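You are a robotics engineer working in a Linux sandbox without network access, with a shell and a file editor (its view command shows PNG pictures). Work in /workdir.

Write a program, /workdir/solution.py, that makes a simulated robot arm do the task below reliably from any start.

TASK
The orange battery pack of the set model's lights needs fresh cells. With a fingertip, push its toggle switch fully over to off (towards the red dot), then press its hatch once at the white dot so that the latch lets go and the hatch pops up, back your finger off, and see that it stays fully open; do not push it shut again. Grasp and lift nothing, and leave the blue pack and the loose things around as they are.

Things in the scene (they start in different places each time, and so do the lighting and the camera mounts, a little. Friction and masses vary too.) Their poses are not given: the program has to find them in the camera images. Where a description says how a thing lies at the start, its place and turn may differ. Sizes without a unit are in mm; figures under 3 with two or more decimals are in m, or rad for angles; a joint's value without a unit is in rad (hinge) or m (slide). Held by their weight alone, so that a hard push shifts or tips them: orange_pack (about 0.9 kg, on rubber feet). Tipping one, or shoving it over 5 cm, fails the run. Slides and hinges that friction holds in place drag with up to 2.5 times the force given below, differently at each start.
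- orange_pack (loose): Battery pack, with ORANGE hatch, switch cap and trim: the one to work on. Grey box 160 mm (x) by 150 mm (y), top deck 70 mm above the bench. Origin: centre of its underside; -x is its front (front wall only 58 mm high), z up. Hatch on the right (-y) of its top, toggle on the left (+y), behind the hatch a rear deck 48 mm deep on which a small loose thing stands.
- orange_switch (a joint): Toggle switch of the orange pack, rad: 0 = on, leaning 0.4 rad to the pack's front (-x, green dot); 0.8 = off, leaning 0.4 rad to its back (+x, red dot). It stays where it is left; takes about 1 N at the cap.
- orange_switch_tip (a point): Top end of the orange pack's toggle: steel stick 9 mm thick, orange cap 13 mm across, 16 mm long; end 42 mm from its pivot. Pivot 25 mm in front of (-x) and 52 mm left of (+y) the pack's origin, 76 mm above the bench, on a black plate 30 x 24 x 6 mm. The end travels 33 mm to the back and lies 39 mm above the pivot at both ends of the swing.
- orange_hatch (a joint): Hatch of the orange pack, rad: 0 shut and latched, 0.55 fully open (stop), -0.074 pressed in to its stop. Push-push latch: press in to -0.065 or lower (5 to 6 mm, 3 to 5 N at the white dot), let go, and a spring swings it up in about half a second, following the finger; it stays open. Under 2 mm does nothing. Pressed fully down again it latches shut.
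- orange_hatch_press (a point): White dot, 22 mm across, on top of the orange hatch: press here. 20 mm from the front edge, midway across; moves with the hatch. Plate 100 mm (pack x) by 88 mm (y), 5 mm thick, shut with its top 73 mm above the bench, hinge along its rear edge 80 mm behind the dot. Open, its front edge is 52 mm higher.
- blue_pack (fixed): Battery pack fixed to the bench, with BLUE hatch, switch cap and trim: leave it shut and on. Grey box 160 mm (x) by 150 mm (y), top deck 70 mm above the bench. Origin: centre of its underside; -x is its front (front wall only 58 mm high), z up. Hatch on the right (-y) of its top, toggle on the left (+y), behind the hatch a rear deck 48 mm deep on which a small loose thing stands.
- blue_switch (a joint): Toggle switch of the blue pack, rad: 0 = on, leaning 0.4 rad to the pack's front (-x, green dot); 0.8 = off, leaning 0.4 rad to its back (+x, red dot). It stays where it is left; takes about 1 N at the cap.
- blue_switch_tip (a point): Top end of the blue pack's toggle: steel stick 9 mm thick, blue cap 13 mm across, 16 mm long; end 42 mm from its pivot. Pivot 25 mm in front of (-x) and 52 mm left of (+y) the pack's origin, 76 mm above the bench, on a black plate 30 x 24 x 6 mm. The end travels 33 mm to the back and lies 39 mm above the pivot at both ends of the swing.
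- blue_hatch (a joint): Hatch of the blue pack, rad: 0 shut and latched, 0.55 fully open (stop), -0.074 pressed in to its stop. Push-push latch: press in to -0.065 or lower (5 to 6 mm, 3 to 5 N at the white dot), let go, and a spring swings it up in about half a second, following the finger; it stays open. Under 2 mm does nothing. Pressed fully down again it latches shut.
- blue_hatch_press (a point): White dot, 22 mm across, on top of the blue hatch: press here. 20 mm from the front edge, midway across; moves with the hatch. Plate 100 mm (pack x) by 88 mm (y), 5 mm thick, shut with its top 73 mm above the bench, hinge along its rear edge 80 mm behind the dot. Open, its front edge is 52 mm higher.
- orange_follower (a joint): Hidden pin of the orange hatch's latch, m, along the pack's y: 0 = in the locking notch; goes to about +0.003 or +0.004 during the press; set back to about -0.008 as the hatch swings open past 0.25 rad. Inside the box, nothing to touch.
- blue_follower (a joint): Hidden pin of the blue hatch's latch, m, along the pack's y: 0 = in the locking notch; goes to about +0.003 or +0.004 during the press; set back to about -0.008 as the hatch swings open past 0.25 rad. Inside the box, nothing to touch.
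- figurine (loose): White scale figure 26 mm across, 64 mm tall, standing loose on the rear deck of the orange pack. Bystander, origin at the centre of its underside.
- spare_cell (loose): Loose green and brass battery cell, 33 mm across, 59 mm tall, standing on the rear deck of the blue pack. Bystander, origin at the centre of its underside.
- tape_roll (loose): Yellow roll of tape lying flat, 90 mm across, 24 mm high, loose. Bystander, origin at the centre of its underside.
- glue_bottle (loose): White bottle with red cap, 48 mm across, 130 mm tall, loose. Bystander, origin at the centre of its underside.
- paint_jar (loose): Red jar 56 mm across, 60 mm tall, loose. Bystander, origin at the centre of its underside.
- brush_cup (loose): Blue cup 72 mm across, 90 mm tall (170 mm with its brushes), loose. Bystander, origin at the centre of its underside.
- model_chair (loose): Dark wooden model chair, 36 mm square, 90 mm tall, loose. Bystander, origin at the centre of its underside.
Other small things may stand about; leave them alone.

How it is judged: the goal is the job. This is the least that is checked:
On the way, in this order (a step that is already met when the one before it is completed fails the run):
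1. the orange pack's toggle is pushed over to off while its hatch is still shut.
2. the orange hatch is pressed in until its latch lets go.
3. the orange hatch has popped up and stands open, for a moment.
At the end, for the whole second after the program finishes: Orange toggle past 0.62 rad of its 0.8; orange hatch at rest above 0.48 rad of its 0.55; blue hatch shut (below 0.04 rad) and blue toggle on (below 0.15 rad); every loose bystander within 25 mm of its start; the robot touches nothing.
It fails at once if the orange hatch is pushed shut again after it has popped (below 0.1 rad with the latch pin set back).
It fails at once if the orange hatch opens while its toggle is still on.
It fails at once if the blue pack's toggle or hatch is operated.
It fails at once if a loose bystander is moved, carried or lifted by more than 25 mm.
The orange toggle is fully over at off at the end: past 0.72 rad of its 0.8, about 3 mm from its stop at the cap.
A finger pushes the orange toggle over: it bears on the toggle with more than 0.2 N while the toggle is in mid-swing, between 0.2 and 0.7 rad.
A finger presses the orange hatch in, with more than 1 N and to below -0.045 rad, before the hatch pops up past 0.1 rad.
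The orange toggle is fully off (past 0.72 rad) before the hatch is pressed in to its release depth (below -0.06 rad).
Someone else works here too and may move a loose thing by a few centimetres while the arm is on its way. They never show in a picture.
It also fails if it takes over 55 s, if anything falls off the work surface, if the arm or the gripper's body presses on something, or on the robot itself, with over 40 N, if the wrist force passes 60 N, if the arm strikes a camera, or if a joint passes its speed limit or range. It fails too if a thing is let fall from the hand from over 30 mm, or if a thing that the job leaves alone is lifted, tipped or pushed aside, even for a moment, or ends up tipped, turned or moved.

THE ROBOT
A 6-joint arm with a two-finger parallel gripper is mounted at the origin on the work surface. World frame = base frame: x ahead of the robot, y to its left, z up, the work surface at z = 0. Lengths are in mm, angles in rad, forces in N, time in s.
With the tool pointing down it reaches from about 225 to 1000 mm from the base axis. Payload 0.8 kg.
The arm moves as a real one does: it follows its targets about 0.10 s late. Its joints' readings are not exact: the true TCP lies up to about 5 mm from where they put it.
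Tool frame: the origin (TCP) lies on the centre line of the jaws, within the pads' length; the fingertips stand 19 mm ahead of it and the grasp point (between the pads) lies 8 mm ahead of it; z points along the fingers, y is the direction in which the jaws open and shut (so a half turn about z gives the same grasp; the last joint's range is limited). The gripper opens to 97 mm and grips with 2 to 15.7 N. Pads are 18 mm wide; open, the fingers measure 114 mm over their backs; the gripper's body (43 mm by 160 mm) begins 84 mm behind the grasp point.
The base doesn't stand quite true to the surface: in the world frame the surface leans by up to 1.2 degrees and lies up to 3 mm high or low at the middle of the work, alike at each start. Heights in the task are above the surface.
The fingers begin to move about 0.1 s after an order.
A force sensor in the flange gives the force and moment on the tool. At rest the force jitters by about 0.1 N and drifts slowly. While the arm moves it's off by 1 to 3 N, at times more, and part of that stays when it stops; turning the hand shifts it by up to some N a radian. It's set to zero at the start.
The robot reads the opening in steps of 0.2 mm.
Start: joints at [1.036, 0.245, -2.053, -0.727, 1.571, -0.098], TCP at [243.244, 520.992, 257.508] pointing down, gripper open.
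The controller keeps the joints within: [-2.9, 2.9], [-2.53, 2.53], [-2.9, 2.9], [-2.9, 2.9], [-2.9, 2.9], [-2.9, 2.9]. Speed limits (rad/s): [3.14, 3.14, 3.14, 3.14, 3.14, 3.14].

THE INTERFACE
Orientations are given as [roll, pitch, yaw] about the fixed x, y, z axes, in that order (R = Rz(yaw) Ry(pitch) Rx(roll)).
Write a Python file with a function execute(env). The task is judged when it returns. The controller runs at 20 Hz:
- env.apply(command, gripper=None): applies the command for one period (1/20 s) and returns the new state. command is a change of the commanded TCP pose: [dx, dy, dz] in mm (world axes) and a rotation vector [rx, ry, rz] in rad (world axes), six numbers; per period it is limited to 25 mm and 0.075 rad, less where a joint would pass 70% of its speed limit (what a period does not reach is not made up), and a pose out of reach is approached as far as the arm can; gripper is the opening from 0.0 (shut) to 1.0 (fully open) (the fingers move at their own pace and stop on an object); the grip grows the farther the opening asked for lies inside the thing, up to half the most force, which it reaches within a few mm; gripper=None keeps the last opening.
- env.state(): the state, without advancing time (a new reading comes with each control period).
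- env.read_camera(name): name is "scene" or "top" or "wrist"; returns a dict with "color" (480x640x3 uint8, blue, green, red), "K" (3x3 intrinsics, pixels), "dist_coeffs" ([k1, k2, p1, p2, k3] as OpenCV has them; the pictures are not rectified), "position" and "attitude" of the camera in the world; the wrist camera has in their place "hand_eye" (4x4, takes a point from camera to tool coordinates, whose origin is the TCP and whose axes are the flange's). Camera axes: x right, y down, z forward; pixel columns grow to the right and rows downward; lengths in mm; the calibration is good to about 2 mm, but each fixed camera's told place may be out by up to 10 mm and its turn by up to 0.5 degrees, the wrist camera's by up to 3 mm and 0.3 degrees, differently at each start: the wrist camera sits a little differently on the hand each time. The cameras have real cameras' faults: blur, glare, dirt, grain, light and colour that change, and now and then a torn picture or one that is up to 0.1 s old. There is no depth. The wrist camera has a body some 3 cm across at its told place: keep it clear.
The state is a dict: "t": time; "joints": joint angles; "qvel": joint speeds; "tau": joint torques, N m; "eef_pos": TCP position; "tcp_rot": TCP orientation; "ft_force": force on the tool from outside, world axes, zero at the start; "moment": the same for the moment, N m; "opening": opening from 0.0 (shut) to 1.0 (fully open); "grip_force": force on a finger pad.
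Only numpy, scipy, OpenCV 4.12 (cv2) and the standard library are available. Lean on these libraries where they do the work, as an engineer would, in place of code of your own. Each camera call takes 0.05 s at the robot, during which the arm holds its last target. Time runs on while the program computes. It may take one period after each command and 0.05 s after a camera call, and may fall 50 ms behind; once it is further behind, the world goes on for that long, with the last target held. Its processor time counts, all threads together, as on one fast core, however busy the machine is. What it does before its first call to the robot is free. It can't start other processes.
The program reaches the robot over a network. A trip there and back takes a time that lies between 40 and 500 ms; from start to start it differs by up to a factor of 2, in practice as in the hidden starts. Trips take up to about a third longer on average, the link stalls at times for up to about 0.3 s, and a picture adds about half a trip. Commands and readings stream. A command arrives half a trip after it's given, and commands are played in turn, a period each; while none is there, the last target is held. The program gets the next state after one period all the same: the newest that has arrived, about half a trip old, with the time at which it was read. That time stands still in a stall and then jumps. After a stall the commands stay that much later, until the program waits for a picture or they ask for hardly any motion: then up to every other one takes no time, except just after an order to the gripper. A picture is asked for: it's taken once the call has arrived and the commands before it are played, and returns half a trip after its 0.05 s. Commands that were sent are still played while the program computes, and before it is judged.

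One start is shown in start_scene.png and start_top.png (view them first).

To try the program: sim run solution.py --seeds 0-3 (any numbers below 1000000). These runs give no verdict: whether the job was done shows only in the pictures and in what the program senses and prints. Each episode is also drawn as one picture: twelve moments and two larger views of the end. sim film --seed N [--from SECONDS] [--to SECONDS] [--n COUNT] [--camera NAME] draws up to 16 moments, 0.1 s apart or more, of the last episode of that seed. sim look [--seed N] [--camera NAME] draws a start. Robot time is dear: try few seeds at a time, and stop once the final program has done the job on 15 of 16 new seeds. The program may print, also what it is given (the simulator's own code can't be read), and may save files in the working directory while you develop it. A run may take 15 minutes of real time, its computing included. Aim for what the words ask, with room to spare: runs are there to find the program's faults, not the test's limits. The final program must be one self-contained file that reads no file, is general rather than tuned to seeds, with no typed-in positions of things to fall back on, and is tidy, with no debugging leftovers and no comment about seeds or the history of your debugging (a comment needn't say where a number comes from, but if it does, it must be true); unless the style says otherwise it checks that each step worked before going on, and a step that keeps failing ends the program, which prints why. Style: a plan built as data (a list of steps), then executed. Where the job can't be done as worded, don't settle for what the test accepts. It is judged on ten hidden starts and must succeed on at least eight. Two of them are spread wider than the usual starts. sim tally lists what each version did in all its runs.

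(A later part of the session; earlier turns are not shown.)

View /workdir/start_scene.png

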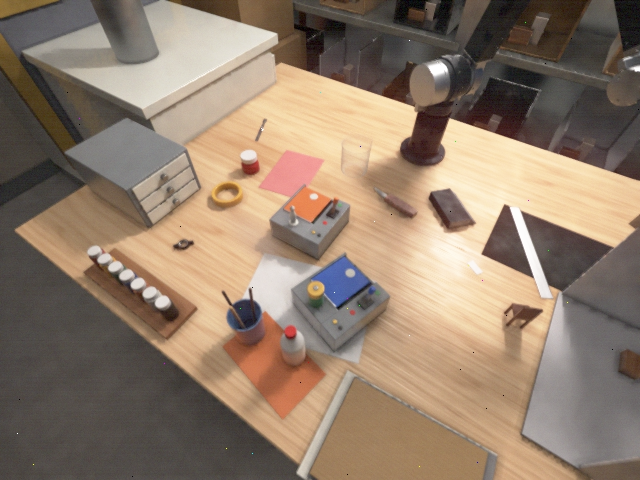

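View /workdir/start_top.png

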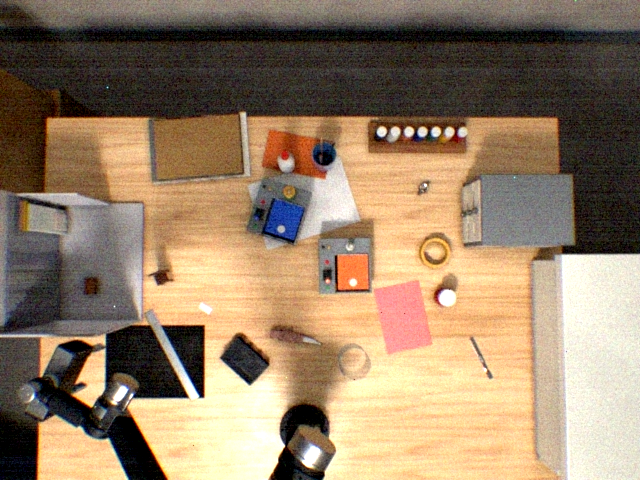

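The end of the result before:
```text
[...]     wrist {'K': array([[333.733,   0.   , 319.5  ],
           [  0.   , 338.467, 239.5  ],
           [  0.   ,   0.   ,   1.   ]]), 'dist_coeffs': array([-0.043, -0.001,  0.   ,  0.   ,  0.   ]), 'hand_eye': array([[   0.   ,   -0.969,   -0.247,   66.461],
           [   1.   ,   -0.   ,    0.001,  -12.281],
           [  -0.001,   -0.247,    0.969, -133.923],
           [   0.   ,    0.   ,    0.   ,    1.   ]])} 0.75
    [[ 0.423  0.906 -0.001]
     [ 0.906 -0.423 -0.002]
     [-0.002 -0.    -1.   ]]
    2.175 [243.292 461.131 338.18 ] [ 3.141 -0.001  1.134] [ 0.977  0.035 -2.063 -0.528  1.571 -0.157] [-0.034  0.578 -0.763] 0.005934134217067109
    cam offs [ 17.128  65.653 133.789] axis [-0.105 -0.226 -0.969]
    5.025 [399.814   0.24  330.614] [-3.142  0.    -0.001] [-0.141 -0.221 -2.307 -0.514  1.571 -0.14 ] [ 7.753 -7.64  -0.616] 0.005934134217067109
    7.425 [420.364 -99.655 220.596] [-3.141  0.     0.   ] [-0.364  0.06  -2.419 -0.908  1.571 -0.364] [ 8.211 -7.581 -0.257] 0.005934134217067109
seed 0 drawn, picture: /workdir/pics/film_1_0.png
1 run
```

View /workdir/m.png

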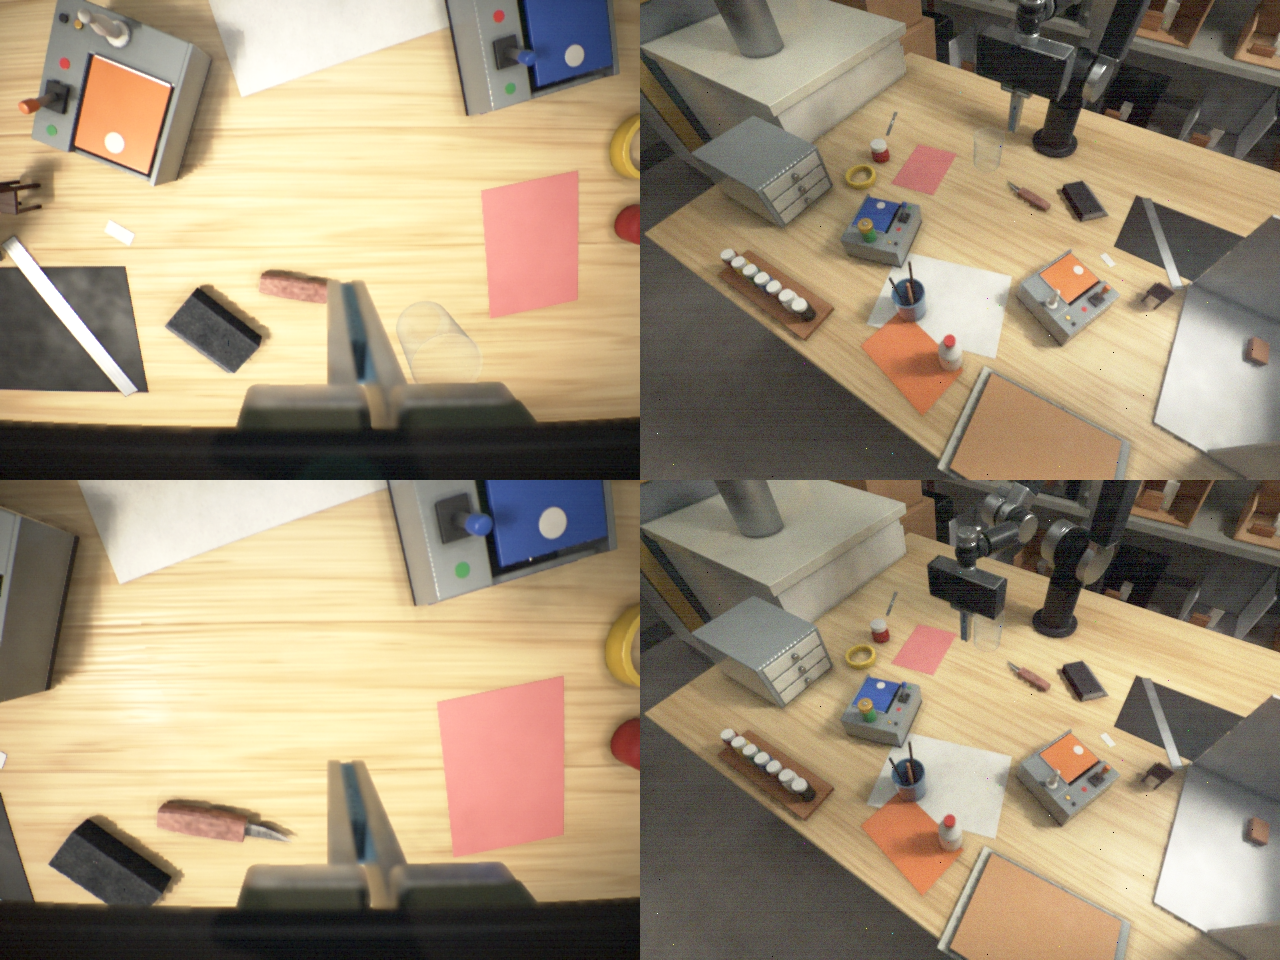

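```bash
cd /workdir; for s in $(seq 1 40); do f=$(sim look --seed $s --camera top | awk '{print $2}'); cp $f d/top_$s.png; done; ls d | wc -l
cat > top.py <<'E'
import numpy as np, cv2, pickle, time
from scipy.spatial.transform import Rotation as Rot
o=pickle.load(open('d/p0.pkl','rb'))
c=o['top'];R=Rot.from_euler('xyz',c['attitude']).as_matrix();P=c['position']
def rect(img,cx,cy,half,res,z=73):
    g=np.arange(-half,half,res)
    X,Y=np.meshgrid(cx-g,cy-g,indexing='ij')
    pts=(np.stack([X,Y,X*0+z],-1).reshape(-1,3)-P)@R
    uv=cv2.projectPoints(pts,np.zeros(3),np.zeros(3),c['K'],c['dist_coeffs'])[0].reshape(*X.shape,2).astype('f4')
    return cv2.remap(img,uv,None,cv2.INTER_LINEAR)
ims=[rect(cv2.imread(f'd/top_{s}.png'),600,0,480,3)[50:270] for s in range(1,41)]
cv2.imwrite('m.png',np.vstack([np.hstack(ims[i:i+5]) for i in range(0,40,5)]))
E
python3 top.py
```

View /workdir/m.png

```text
41
```

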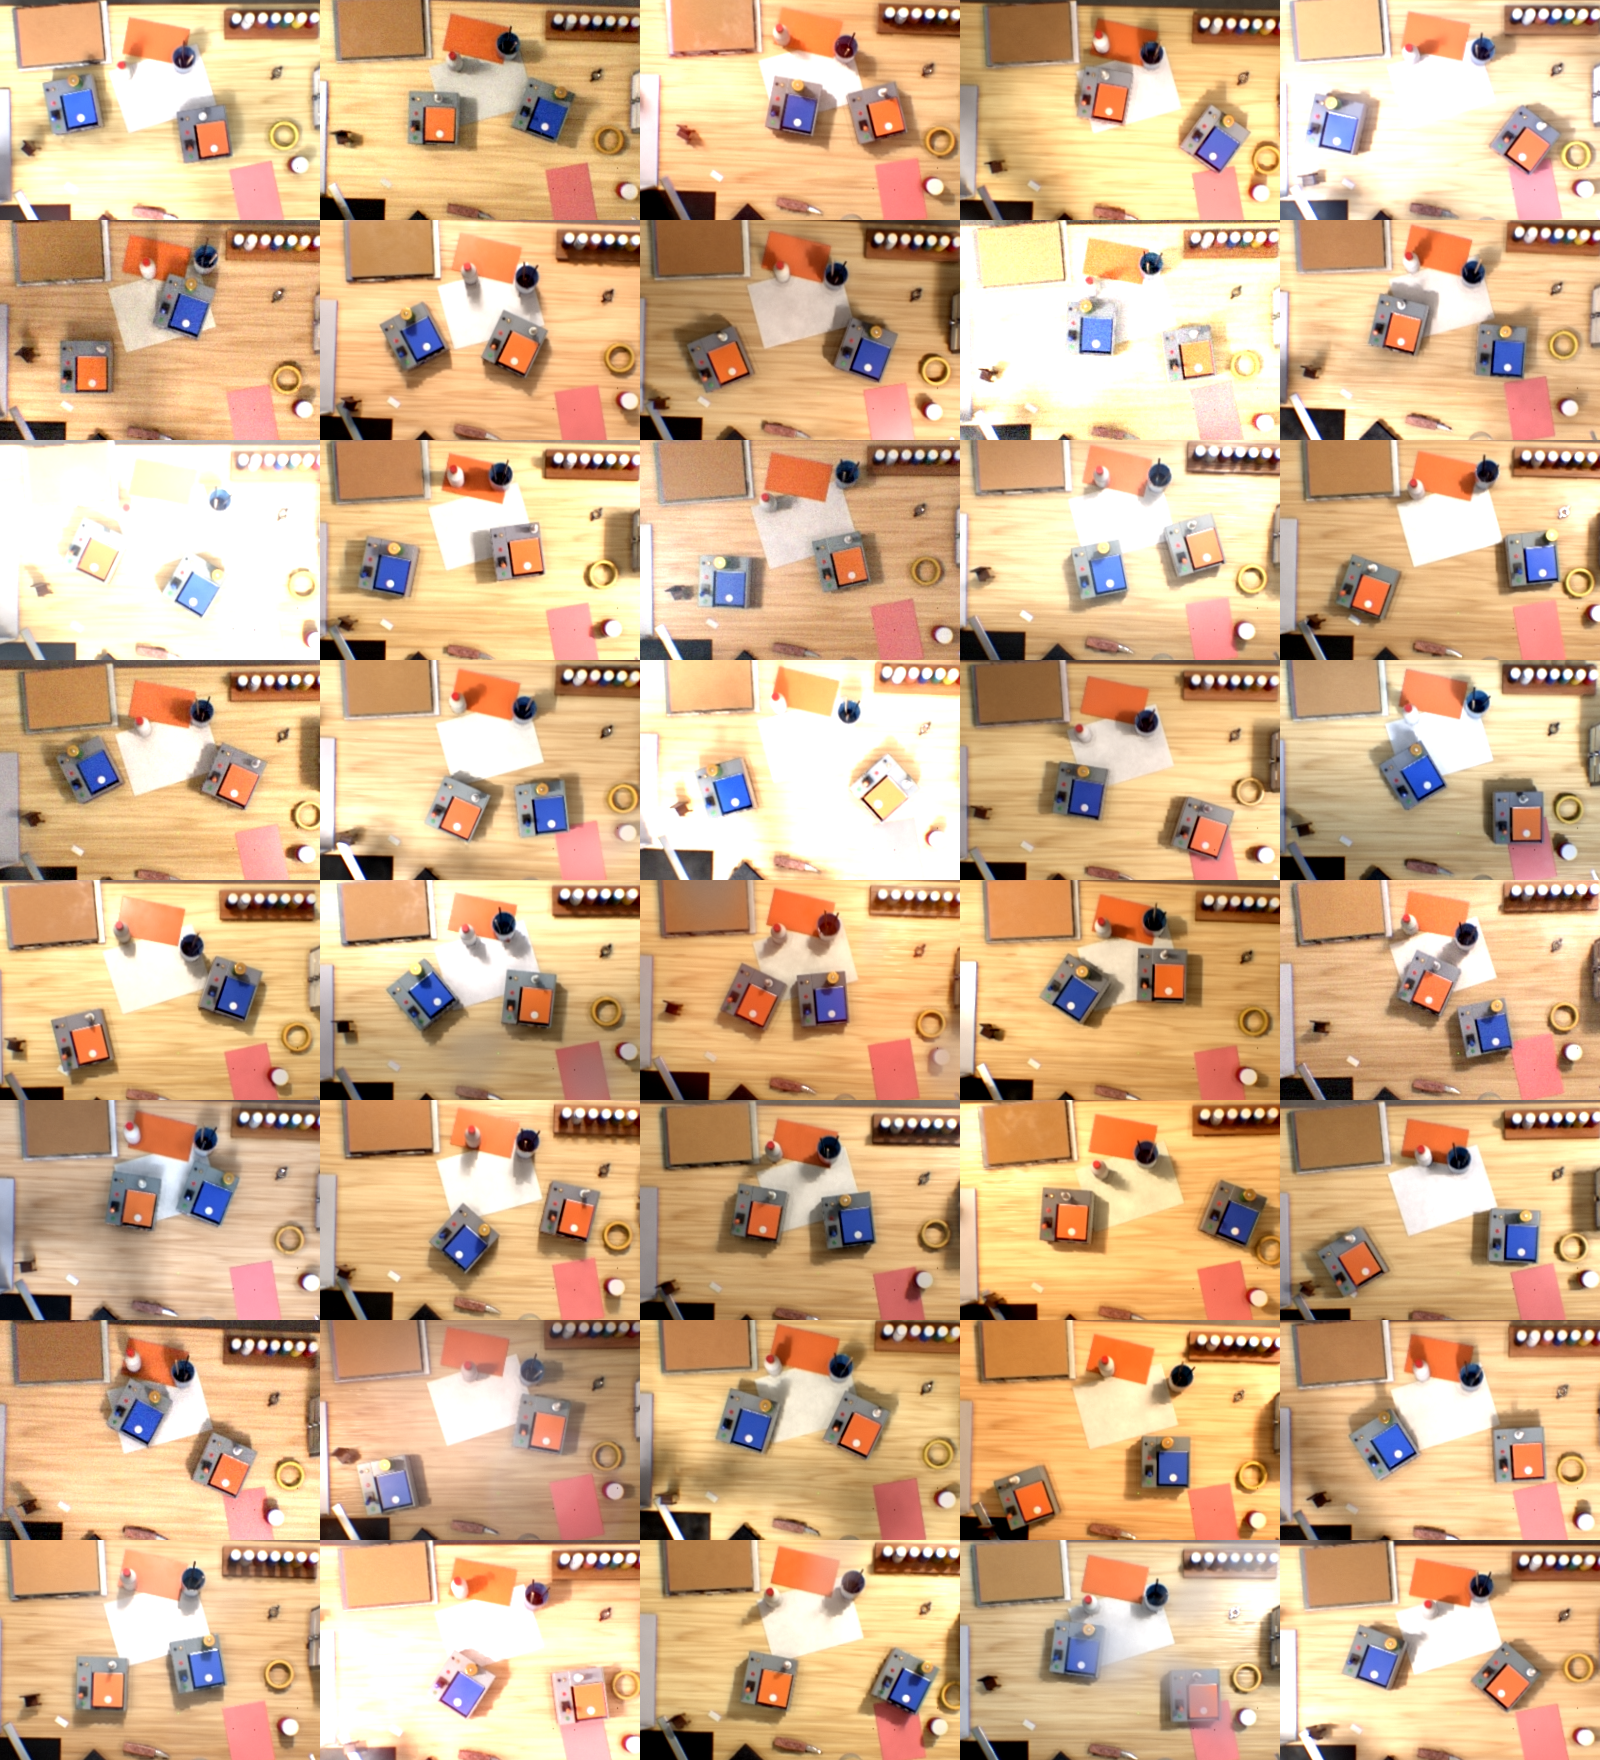

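```bash
cd /workdir; for s in $(seq 1 40); do f=$(sim look --seed $s --camera scene | awk '{print $2}'); cp $f d/scene_$s.png; done
cat > lay.py <<'E'
import numpy as np, cv2, pickle
from scipy.spatial.transform import Rotation as Rot
o=pickle.load(open('d/p0.pkl','rb'))
c,s=o['w1'];Rt=Rot.from_euler('xyz',s['tcp_rot']).as_matrix();R=Rt@c['hand_eye'][:3,:3];P=s['eef_pos']+Rt@c['hand_eye'][:3,3]
def bp(uv,z):
    n=cv2.undistortPoints(np.array(uv,float).reshape(-1,1,2),c['K'],c['dist_coeffs']).reshape(-1,2)
    d=np.c_[n,np.ones(len(n))]@R.T
    return P+d*((z-P[2])/d[:,2:])
q=bp([[92,54],[171,83],[150,176],[76,147],[114,143]],73);print(q)
ax=(q[0]+q[1]-q[2]-q[3])[:2];yaw=np.arctan2(ax[1],ax[0]);print(yaw,np.linalg.norm(ax)/2)
g=np.arange(-140,140,.33)
X,Y=np.meshgrid(-g,-g,indexing='ij')
pts=(Rot.from_euler('z',yaw).apply(np.stack([X+40,Y+20,X*0],-1).reshape(-1,3))+q[4]-P)@R
uv=cv2.projectPoints(pts,np.zeros(3),np.zeros(3),c['K'],c['dist_coeffs'])[0].reshape(*X.shape,2).astype('f4')
cv2.imwrite('m.png',cv2.remap(c['color'],uv,None,cv2.INTER_CUBIC))
cv2.imwrite('m2.png',np.vstack([np.hstack([cv2.imread(f'd/scene_{s}.png') for s in ss]) for ss in ((9,11,18),(32,39,5))]))
E
python3 lay.py
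```

View /workdir/m.png

View /workdir/m2.png

```text
[[574.05578887 261.67037073  73.        ]
 [542.35205698 175.71364758  73.        ]
 [442.59273254 210.51976054  73.        ]
 [476.43108771 295.1539501   73.        ]
 [480.03607099 248.71079766  73.        ]]
-0.3330834701632287 104.43171889219211
```

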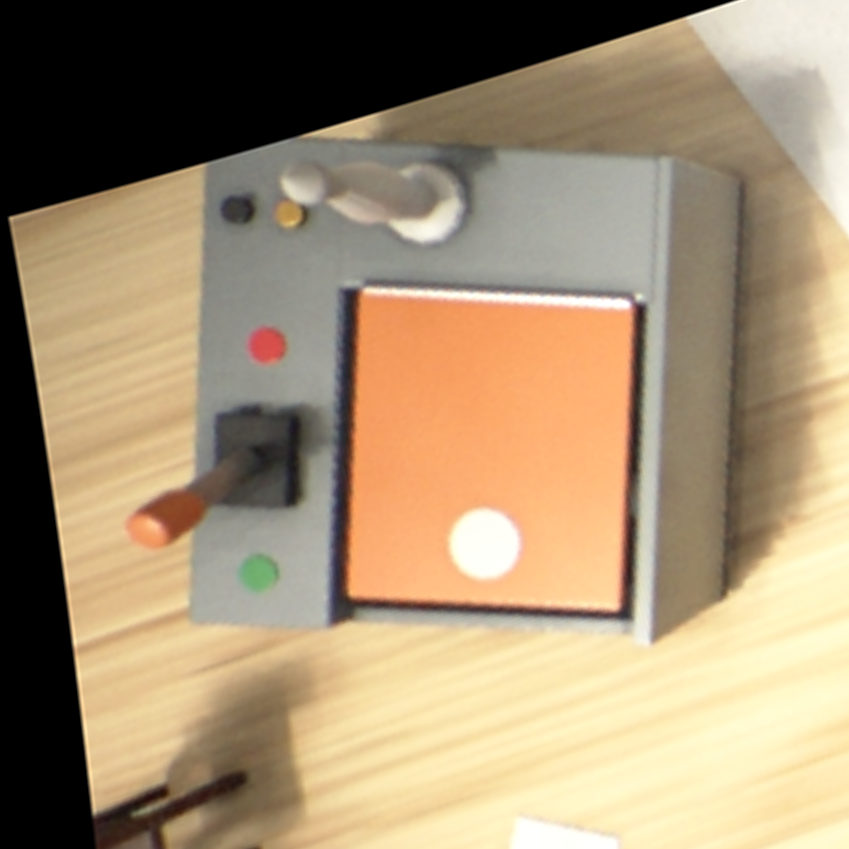

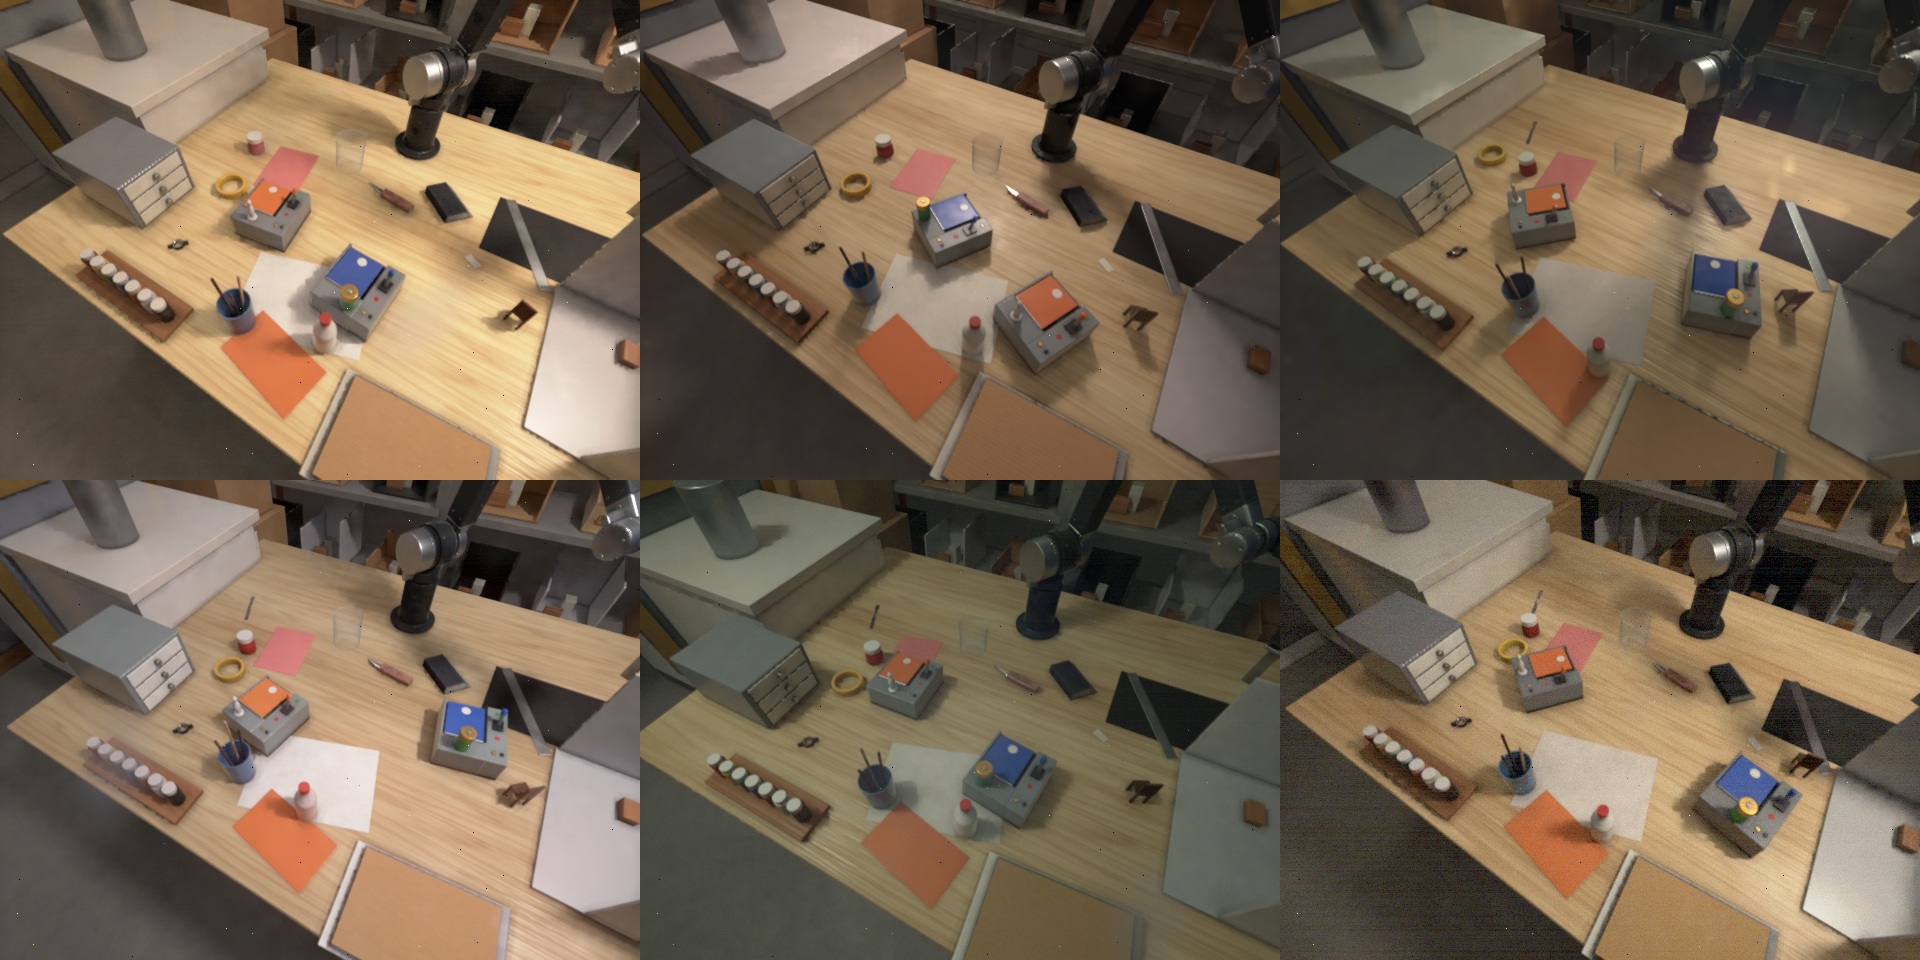

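```bash
cd /workdir; cat > vis.py <<'E'
from dataclasses import dataclass, replace
from typing import Callable, NamedTuple

import cv2
import numpy as np
from scipy.ndimage import gaussian_filter1d
from scipy.optimize import least_squares
from scipy.spatial.transform import Rotation

# The pack, in its own frame (mm, rad).
DECK_Z = 70.0
HINGE = np.array([30.0, -21.0, 73.0])       # middle of the rear edge of the hatch's top
HATCH_LENGTH, HATCH_WIDTH, HATCH_OPEN = 100.0, 88.0, 0.55
WHITE_DOT, WHITE_RADIUS = HINGE - [80.0, 0.0, 0.0], 11.0
PIVOT = np.array([-25.0, 52.0, 76.0])
RED_DOT, GREEN_DOT, MARK_RADIUS = np.array([11.0, 52.0, 70.5]), np.array([-61.0, 52.0, 70.5]), 6.0
TOGGLE_LEAN, TOGGLE_LENGTH, CAP_RADIUS = 0.4, 42.0, 6.5

# Weights on blue, green and red that make a thing stand out from what lies around it.
ORANGENESS, REDNESS = np.float32([-1, 0, 1]), np.float32([0, -1, 1])
WHITENESS, BRIGHTNESS = np.float32([1, 0, 0]), np.float32([1, 1, 1]) / 3


class StepFailed(Exception):
    """A step did not do what it should; the message says why."""


@dataclass(frozen=True)
class Pack:
    """Where the orange pack stands."""
    origin: np.ndarray
    yaw: float

    def to_world(self, points):
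        return Rotation.from_euler("z", self.yaw).apply(points) + self.origin

    def to_local(self, points):
        return Rotation.from_euler("z", -self.yaw).apply(points - self.origin)


class View:
    """An undistorted picture and the pose of the camera that took it."""

    def __init__(self, shot, state):
        if "hand_eye" in shot:
            tool, hand_eye = Rotation.from_euler("xyz", state["tcp_rot"]), np.asarray(shot["hand_eye"])
            axes = tool.as_matrix() @ hand_eye[:3, :3]
            self.position = state["eef_pos"] + tool.apply(hand_eye[:3, 3])
        else:
            axes = Rotation.from_euler("xyz", shot["attitude"]).as_matrix()
            self.position = np.asarray(shot["position"])
        intrinsics = np.asarray(shot["K"])
        self.matrix = intrinsics @ np.c_[axes.T, -axes.T @ self.position]
        picture = cv2.undistort(cv2.medianBlur(shot["color"], 3), intrinsics, np.asarray(shot["dist_coeffs"]))
        self.picture = picture.astype(np.float32)

    def project(self, points):
        pixels = points @ self.matrix[:, :3].T + self.matrix[:, 3]
        return pixels[..., :2] / pixels[..., 2:]

    def sample(self, grid):
        """The colours seen at a two-dimensional array of world points."""
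        return cv2.remap(self.picture, self.project(grid).astype(np.float32), None,
                         cv2.INTER_LINEAR, borderMode=cv2.BORDER_REPLICATE)


def draw_pack(yaw, cell):
    """The pack's top as seen from above, rows along world x and columns along world y, and its mask."""
    reach = int(110 / cell)
    x, y = np.mgrid[-reach:reach + 1, -reach:reach + 1] * cell
    x, y = x * np.cos(yaw) + y * np.sin(yaw), y * np.cos(yaw) - x * np.sin(yaw)

    def box(centre, length, width):
        return (abs(x - centre[0]) <= length / 2) & (abs(y - centre[1]) <= width / 2)

    hatch = HINGE - [HATCH_LENGTH / 2, 0, 0]
    drawing = np.full(x.shape + (3,), 130, np.float32)
    drawing[box(hatch, HATCH_LENGTH + 6, HATCH_WIDTH + 8) | box(PIVOT, 30, 24)] = 40
    drawing[box(hatch, HATCH_LENGTH, HATCH_WIDTH)] = (60, 130, 250)
    drawing[np.hypot(x - WHITE_DOT[0], y - WHITE_DOT[1]) <= WHITE_RADIUS] = 245
    return cv2.GaussianBlur(drawing, (0, 0), 0.8), box((0, 0), 160, 150).astype(np.float32)


def match_pack(view, centre, reach, yaws, cell):
    """The best match to the pack's top within reach of centre, and its correlation."""
    xs, ys = (np.arange(c - r - 110, c + r + 110, cell) for c, r in zip(centre, reach))
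    plan = view.sample(np.stack(np.broadcast_arrays(xs[:, None], ys, HINGE[2]), axis=-1))
    best_score, best = -1.0, None
    for yaw in yaws:
        drawing, mask = draw_pack(yaw, cell)
        scores = 0.0
        for weights in (ORANGENESS, WHITENESS):
            seen, wanted = plan @ weights, drawing @ weights
            wanted = (wanted - np.average(wanted, weights=mask)) * mask
            total, squares, product = (cv2.matchTemplate(a, b, cv2.TM_CCORR)
                                       for a, b in ((seen, mask), (seen * seen, mask), (seen, wanted)))
            spread = np.maximum(squares - total ** 2 / mask.sum(), 25 * mask.sum())
            scores = scores + product / np.sqrt(spread * np.sum(wanted ** 2)) / 2
        _, score, _, (column, row) = cv2.minMaxLoc(scores)
        if score > best_score:
            middle = len(mask) // 2
            best_score, best = score, Pack(np.array([xs[row + middle], ys[column + middle], 0.0]), yaw)
    return best, best_score
E
cat > t1.py <<'E'
from vis import *
import pickle,time
o=pickle.load(open('d/p0.pkl','rb'))
for s in range(1,41):
    r=[]
    for n in ('top','scene'):
        t=time.process_time()
        v=View({**o[n],'color':cv2.imread(f'd/{n}_{s}.png')},None)
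        p,sc=match_pack(v,(575,0),(275,450),np.radians(np.arange(-90,91,10)),5.)
        r.append(f'{n} {p.origin[0]:.0f} {p.origin[1]:5.0f} {np.degrees(p.yaw):4.0f} {sc:.2f} t{time.process_time()-t:.2f}')
    print(s,*r,sep=' | ')
E
python3 t1.py
```

```text
1 | top 530  -130   10 0.89 t0.05 | scene 530  -145   10 0.83 t0.05
2 | top 575   145    0 0.88 t0.05 | scene 540   160    0 0.87 t0.04
3 | top 595  -235   10 0.85 t0.04 | scene 560  -195   20 0.84 t0.04
4 | top 645    45  -10 0.90 t0.04 | scene 650    60  -10 0.75 t0.04
5 | top 510  -255  -40 0.85 t0.04 | scene 475  -250  -40 0.88 t0.04
6 | top 490   225    0 0.90 t0.04 | scene 845   105   80 0.62 t0.04
7 | top 560  -100  -20 0.87 t0.04 | scene 540   -65  -20 0.90 t0.04
8 | top 515   240   20 0.90 t0.04 | scene 490   260   30 0.83 t0.04
9 | top 530  -205   10 0.88 t0.04 | scene 515  -200   10 0.84 t0.05
10 | top 615   130  -10 0.88 t0.04 | scene 550   130  -10 0.88 t0.04
11 | top 600   195  -30 0.88 t0.04 | scene 605   225  -20 0.80 t0.04
12 | top 595  -110   10 0.87 t0.04 | scene 585   -90   10 0.83 t0.04
13 | top 570  -125   10 0.88 t0.04 | scene 570  -105   20 0.84 t0.04
14 | top 615  -225   20 0.82 t0.04 | scene 575  -230   20 0.83 t0.04
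15 | top 490   220  -20 0.86 t0.04 | scene 440   250  -20 0.80 t0.04
16 | top 585  -220  -20 0.82 t0.04 | scene 580  -185  -20 0.76 t0.04
17 | top 485    75  -20 0.88 t0.04 | scene 460    85  -20 0.89 t0.04
18 | top 545  -250  -50 0.85 t0.04 | scene 535  -225  -40 0.88 t0.04
19 | top 425  -250  -20 0.80 t0.04 | scene 445  -250  -20 0.81 t0.04
20 | top 455  -235    0 0.85 t0.04 | scene 845   105    0 0.71 t0.04
21 | top 450   240   20 0.86 t0.04 | scene 410   210   20 0.73 t0.04
22 | top 575  -145  -10 0.86 t0.04 | scene 565  -100  -10 0.87 t0.04
23 | top 580   140  -30 0.87 t0.04 | scene 575   180  -20 0.83 t0.04
24 | top 645  -125    0 0.85 t0.04 | scene 635   -90    0 0.89 t0.04
25 | top 625    35  -20 0.85 t0.04 | scene 610    50  -30 0.86 t0.04
26 | top 630    80  -10 0.88 t0.04 | scene 605   130  -10 0.72 t0.04
27 | top 600  -270  -10 0.86 t0.04 | scene 595  -225  -10 0.88 t0.04
28 | top 595   125  -10 0.86 t0.04 | scene 605   150  -10 0.85 t0.04
29 | top 585   165    0 0.83 t0.04 | scene 585   215  -10 0.79 t0.04
30 | top 445   265   30 0.88 t0.04 | scene 460   285   30 0.83 t0.04
31 | top 495  -190  -20 0.85 t0.04 | scene 525  -205  -20 0.77 t0.04
32 | top 620  -185  -10 0.86 t0.04 | scene 580  -175  -10 0.90 t0.04
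33 | top 615  -165  -20 0.90 t0.04 | scene 585  -125  -20 0.90 t0.04
34 | top 400   285   20 0.86 t0.04 | scene 350   300   20 0.85 t0.04
35 | top 525  -240    0 0.89 t0.04 | scene 530  -230    0 0.83 t0.04
36 | top 500   180    0 0.83 t0.04 | scene 495   165    0 0.83 t0.04
37 | top 465  -300   10 0.88 t0.04 | scene 500  -265   10 0.79 t0.04
38 | top 510    95  -10 0.90 t0.04 | scene 470   130  -10 0.74 t0.04
39 | top 845    75  -10 0.76 t0.04 | scene 495  -235   10 0.82 t0.04
40 | top 520  -195  -40 0.86 t0.04 | scene 515  -165  -40 0.91 t0.04
```

```bash
cd /workdir; cat > probe2_tail.py <<'E'

import pickle
np.set_printoptions(precision=2,suppress=True,linewidth=160)
def execute(env):
    s=env.state(); out=[]
    c=[match_pack(View(env.read_camera(n),s),(575,0),(275,450),np.radians(np.arange(-90,91,10)),5.) for n in ('top','scene')]
    print(c)
    pack=max(c,key=lambda a:a[1])[0]
    p=np.array(s['eef_pos']);R=Rotation.from_euler('xyz',s['tcp_rot'])
    def go(q,Rq,n):
        nonlocal p,R
        d=(np.array(q)-p); r=(Rq*R.inv()).as_rotvec()
        u=np.linspace(0,1,n+1);u=np.diff(u*u*(3-2*u))
        for k in u: st=env.apply(np.r_[d*k,r*k],0.0)
        p=np.array(q,float);R=Rq
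        for i in range(12): st=env.apply(np.zeros(6))
    go(p+[0,-60,80],R,16)
    Rp=Rotation.from_euler('xyz',[np.pi,0,pack.yaw])
    go(pack.to_world([-65,30,330]),Rp,40)
    for q in ([-65,30,330],[-65,30,250],[-65,52,180],[-65,-21,180],[-110,-21,180],[-110,52,180]):
        go(pack.to_world(q),Rp,14)
        out.append((env.read_camera('wrist'),env.state()))
    pickle.dump((pack.origin,pack.yaw,out),open('d/v_%d_%d.pkl'%tuple(pack.origin[:2]),'wb'))
E
cat vis.py probe2_tail.py > probe2.py; sim run probe2.py --seeds 11; sim run probe2.py --seeds 39; ls d/v_*
python3 -c "
import pickle,glob,cv2,numpy as np
r=[]
for f in sorted(glob.glob('d/v_*')):
    o=pickle.load(open(f,'rb'))[2]
    r+=[np.hstack([a[0]['color'] for a in o[:3]]),np.hstack([a[0]['color'] for a in o[3:]])]
cv2.imwrite('m.png',np.vstack(r))"
```

View /workdir/m.png

```text
seed 11: ran (14.81 s)
  peaks (forces smoothed over 0.04 s; joint_speed as a share of its limit): {'wrist_N': 0.8, 'joint_speed': 0.26}
  printed:
    [(Pack(origin=array([585., 225.,   0.]), yaw=np.float64(-0.5235987755982988)), 0.8726129531860352), (Pack(origin=array([595., 225.,   0.]), yaw=np.float64(-0.3490658503988659)), 0.8123329281806946)]
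seed 11 drawn, picture: /workdir/pics/film_2_11.png
1 run
seed 39: ran (15.53 s)
  peaks (forces smoothed over 0.04 s; joint_speed as a share of its limit): {'wrist_N': 1.0, 'joint_speed': 0.46}
  printed:
    [(Pack(origin=array([845.,  75.,   0.]), yaw=np.float64(-0.17453292519943295)), 0.7610760927200317), (Pack(origin=array([ 465., -225.,    0.]), yaw=np.float64(0.0)), 0.8523966073989868)]
seed 39 drawn, picture: /workdir/pics/film_3_39.png
1 run
d/v_465_-225.pkl
d/v_585_225.pkl
```

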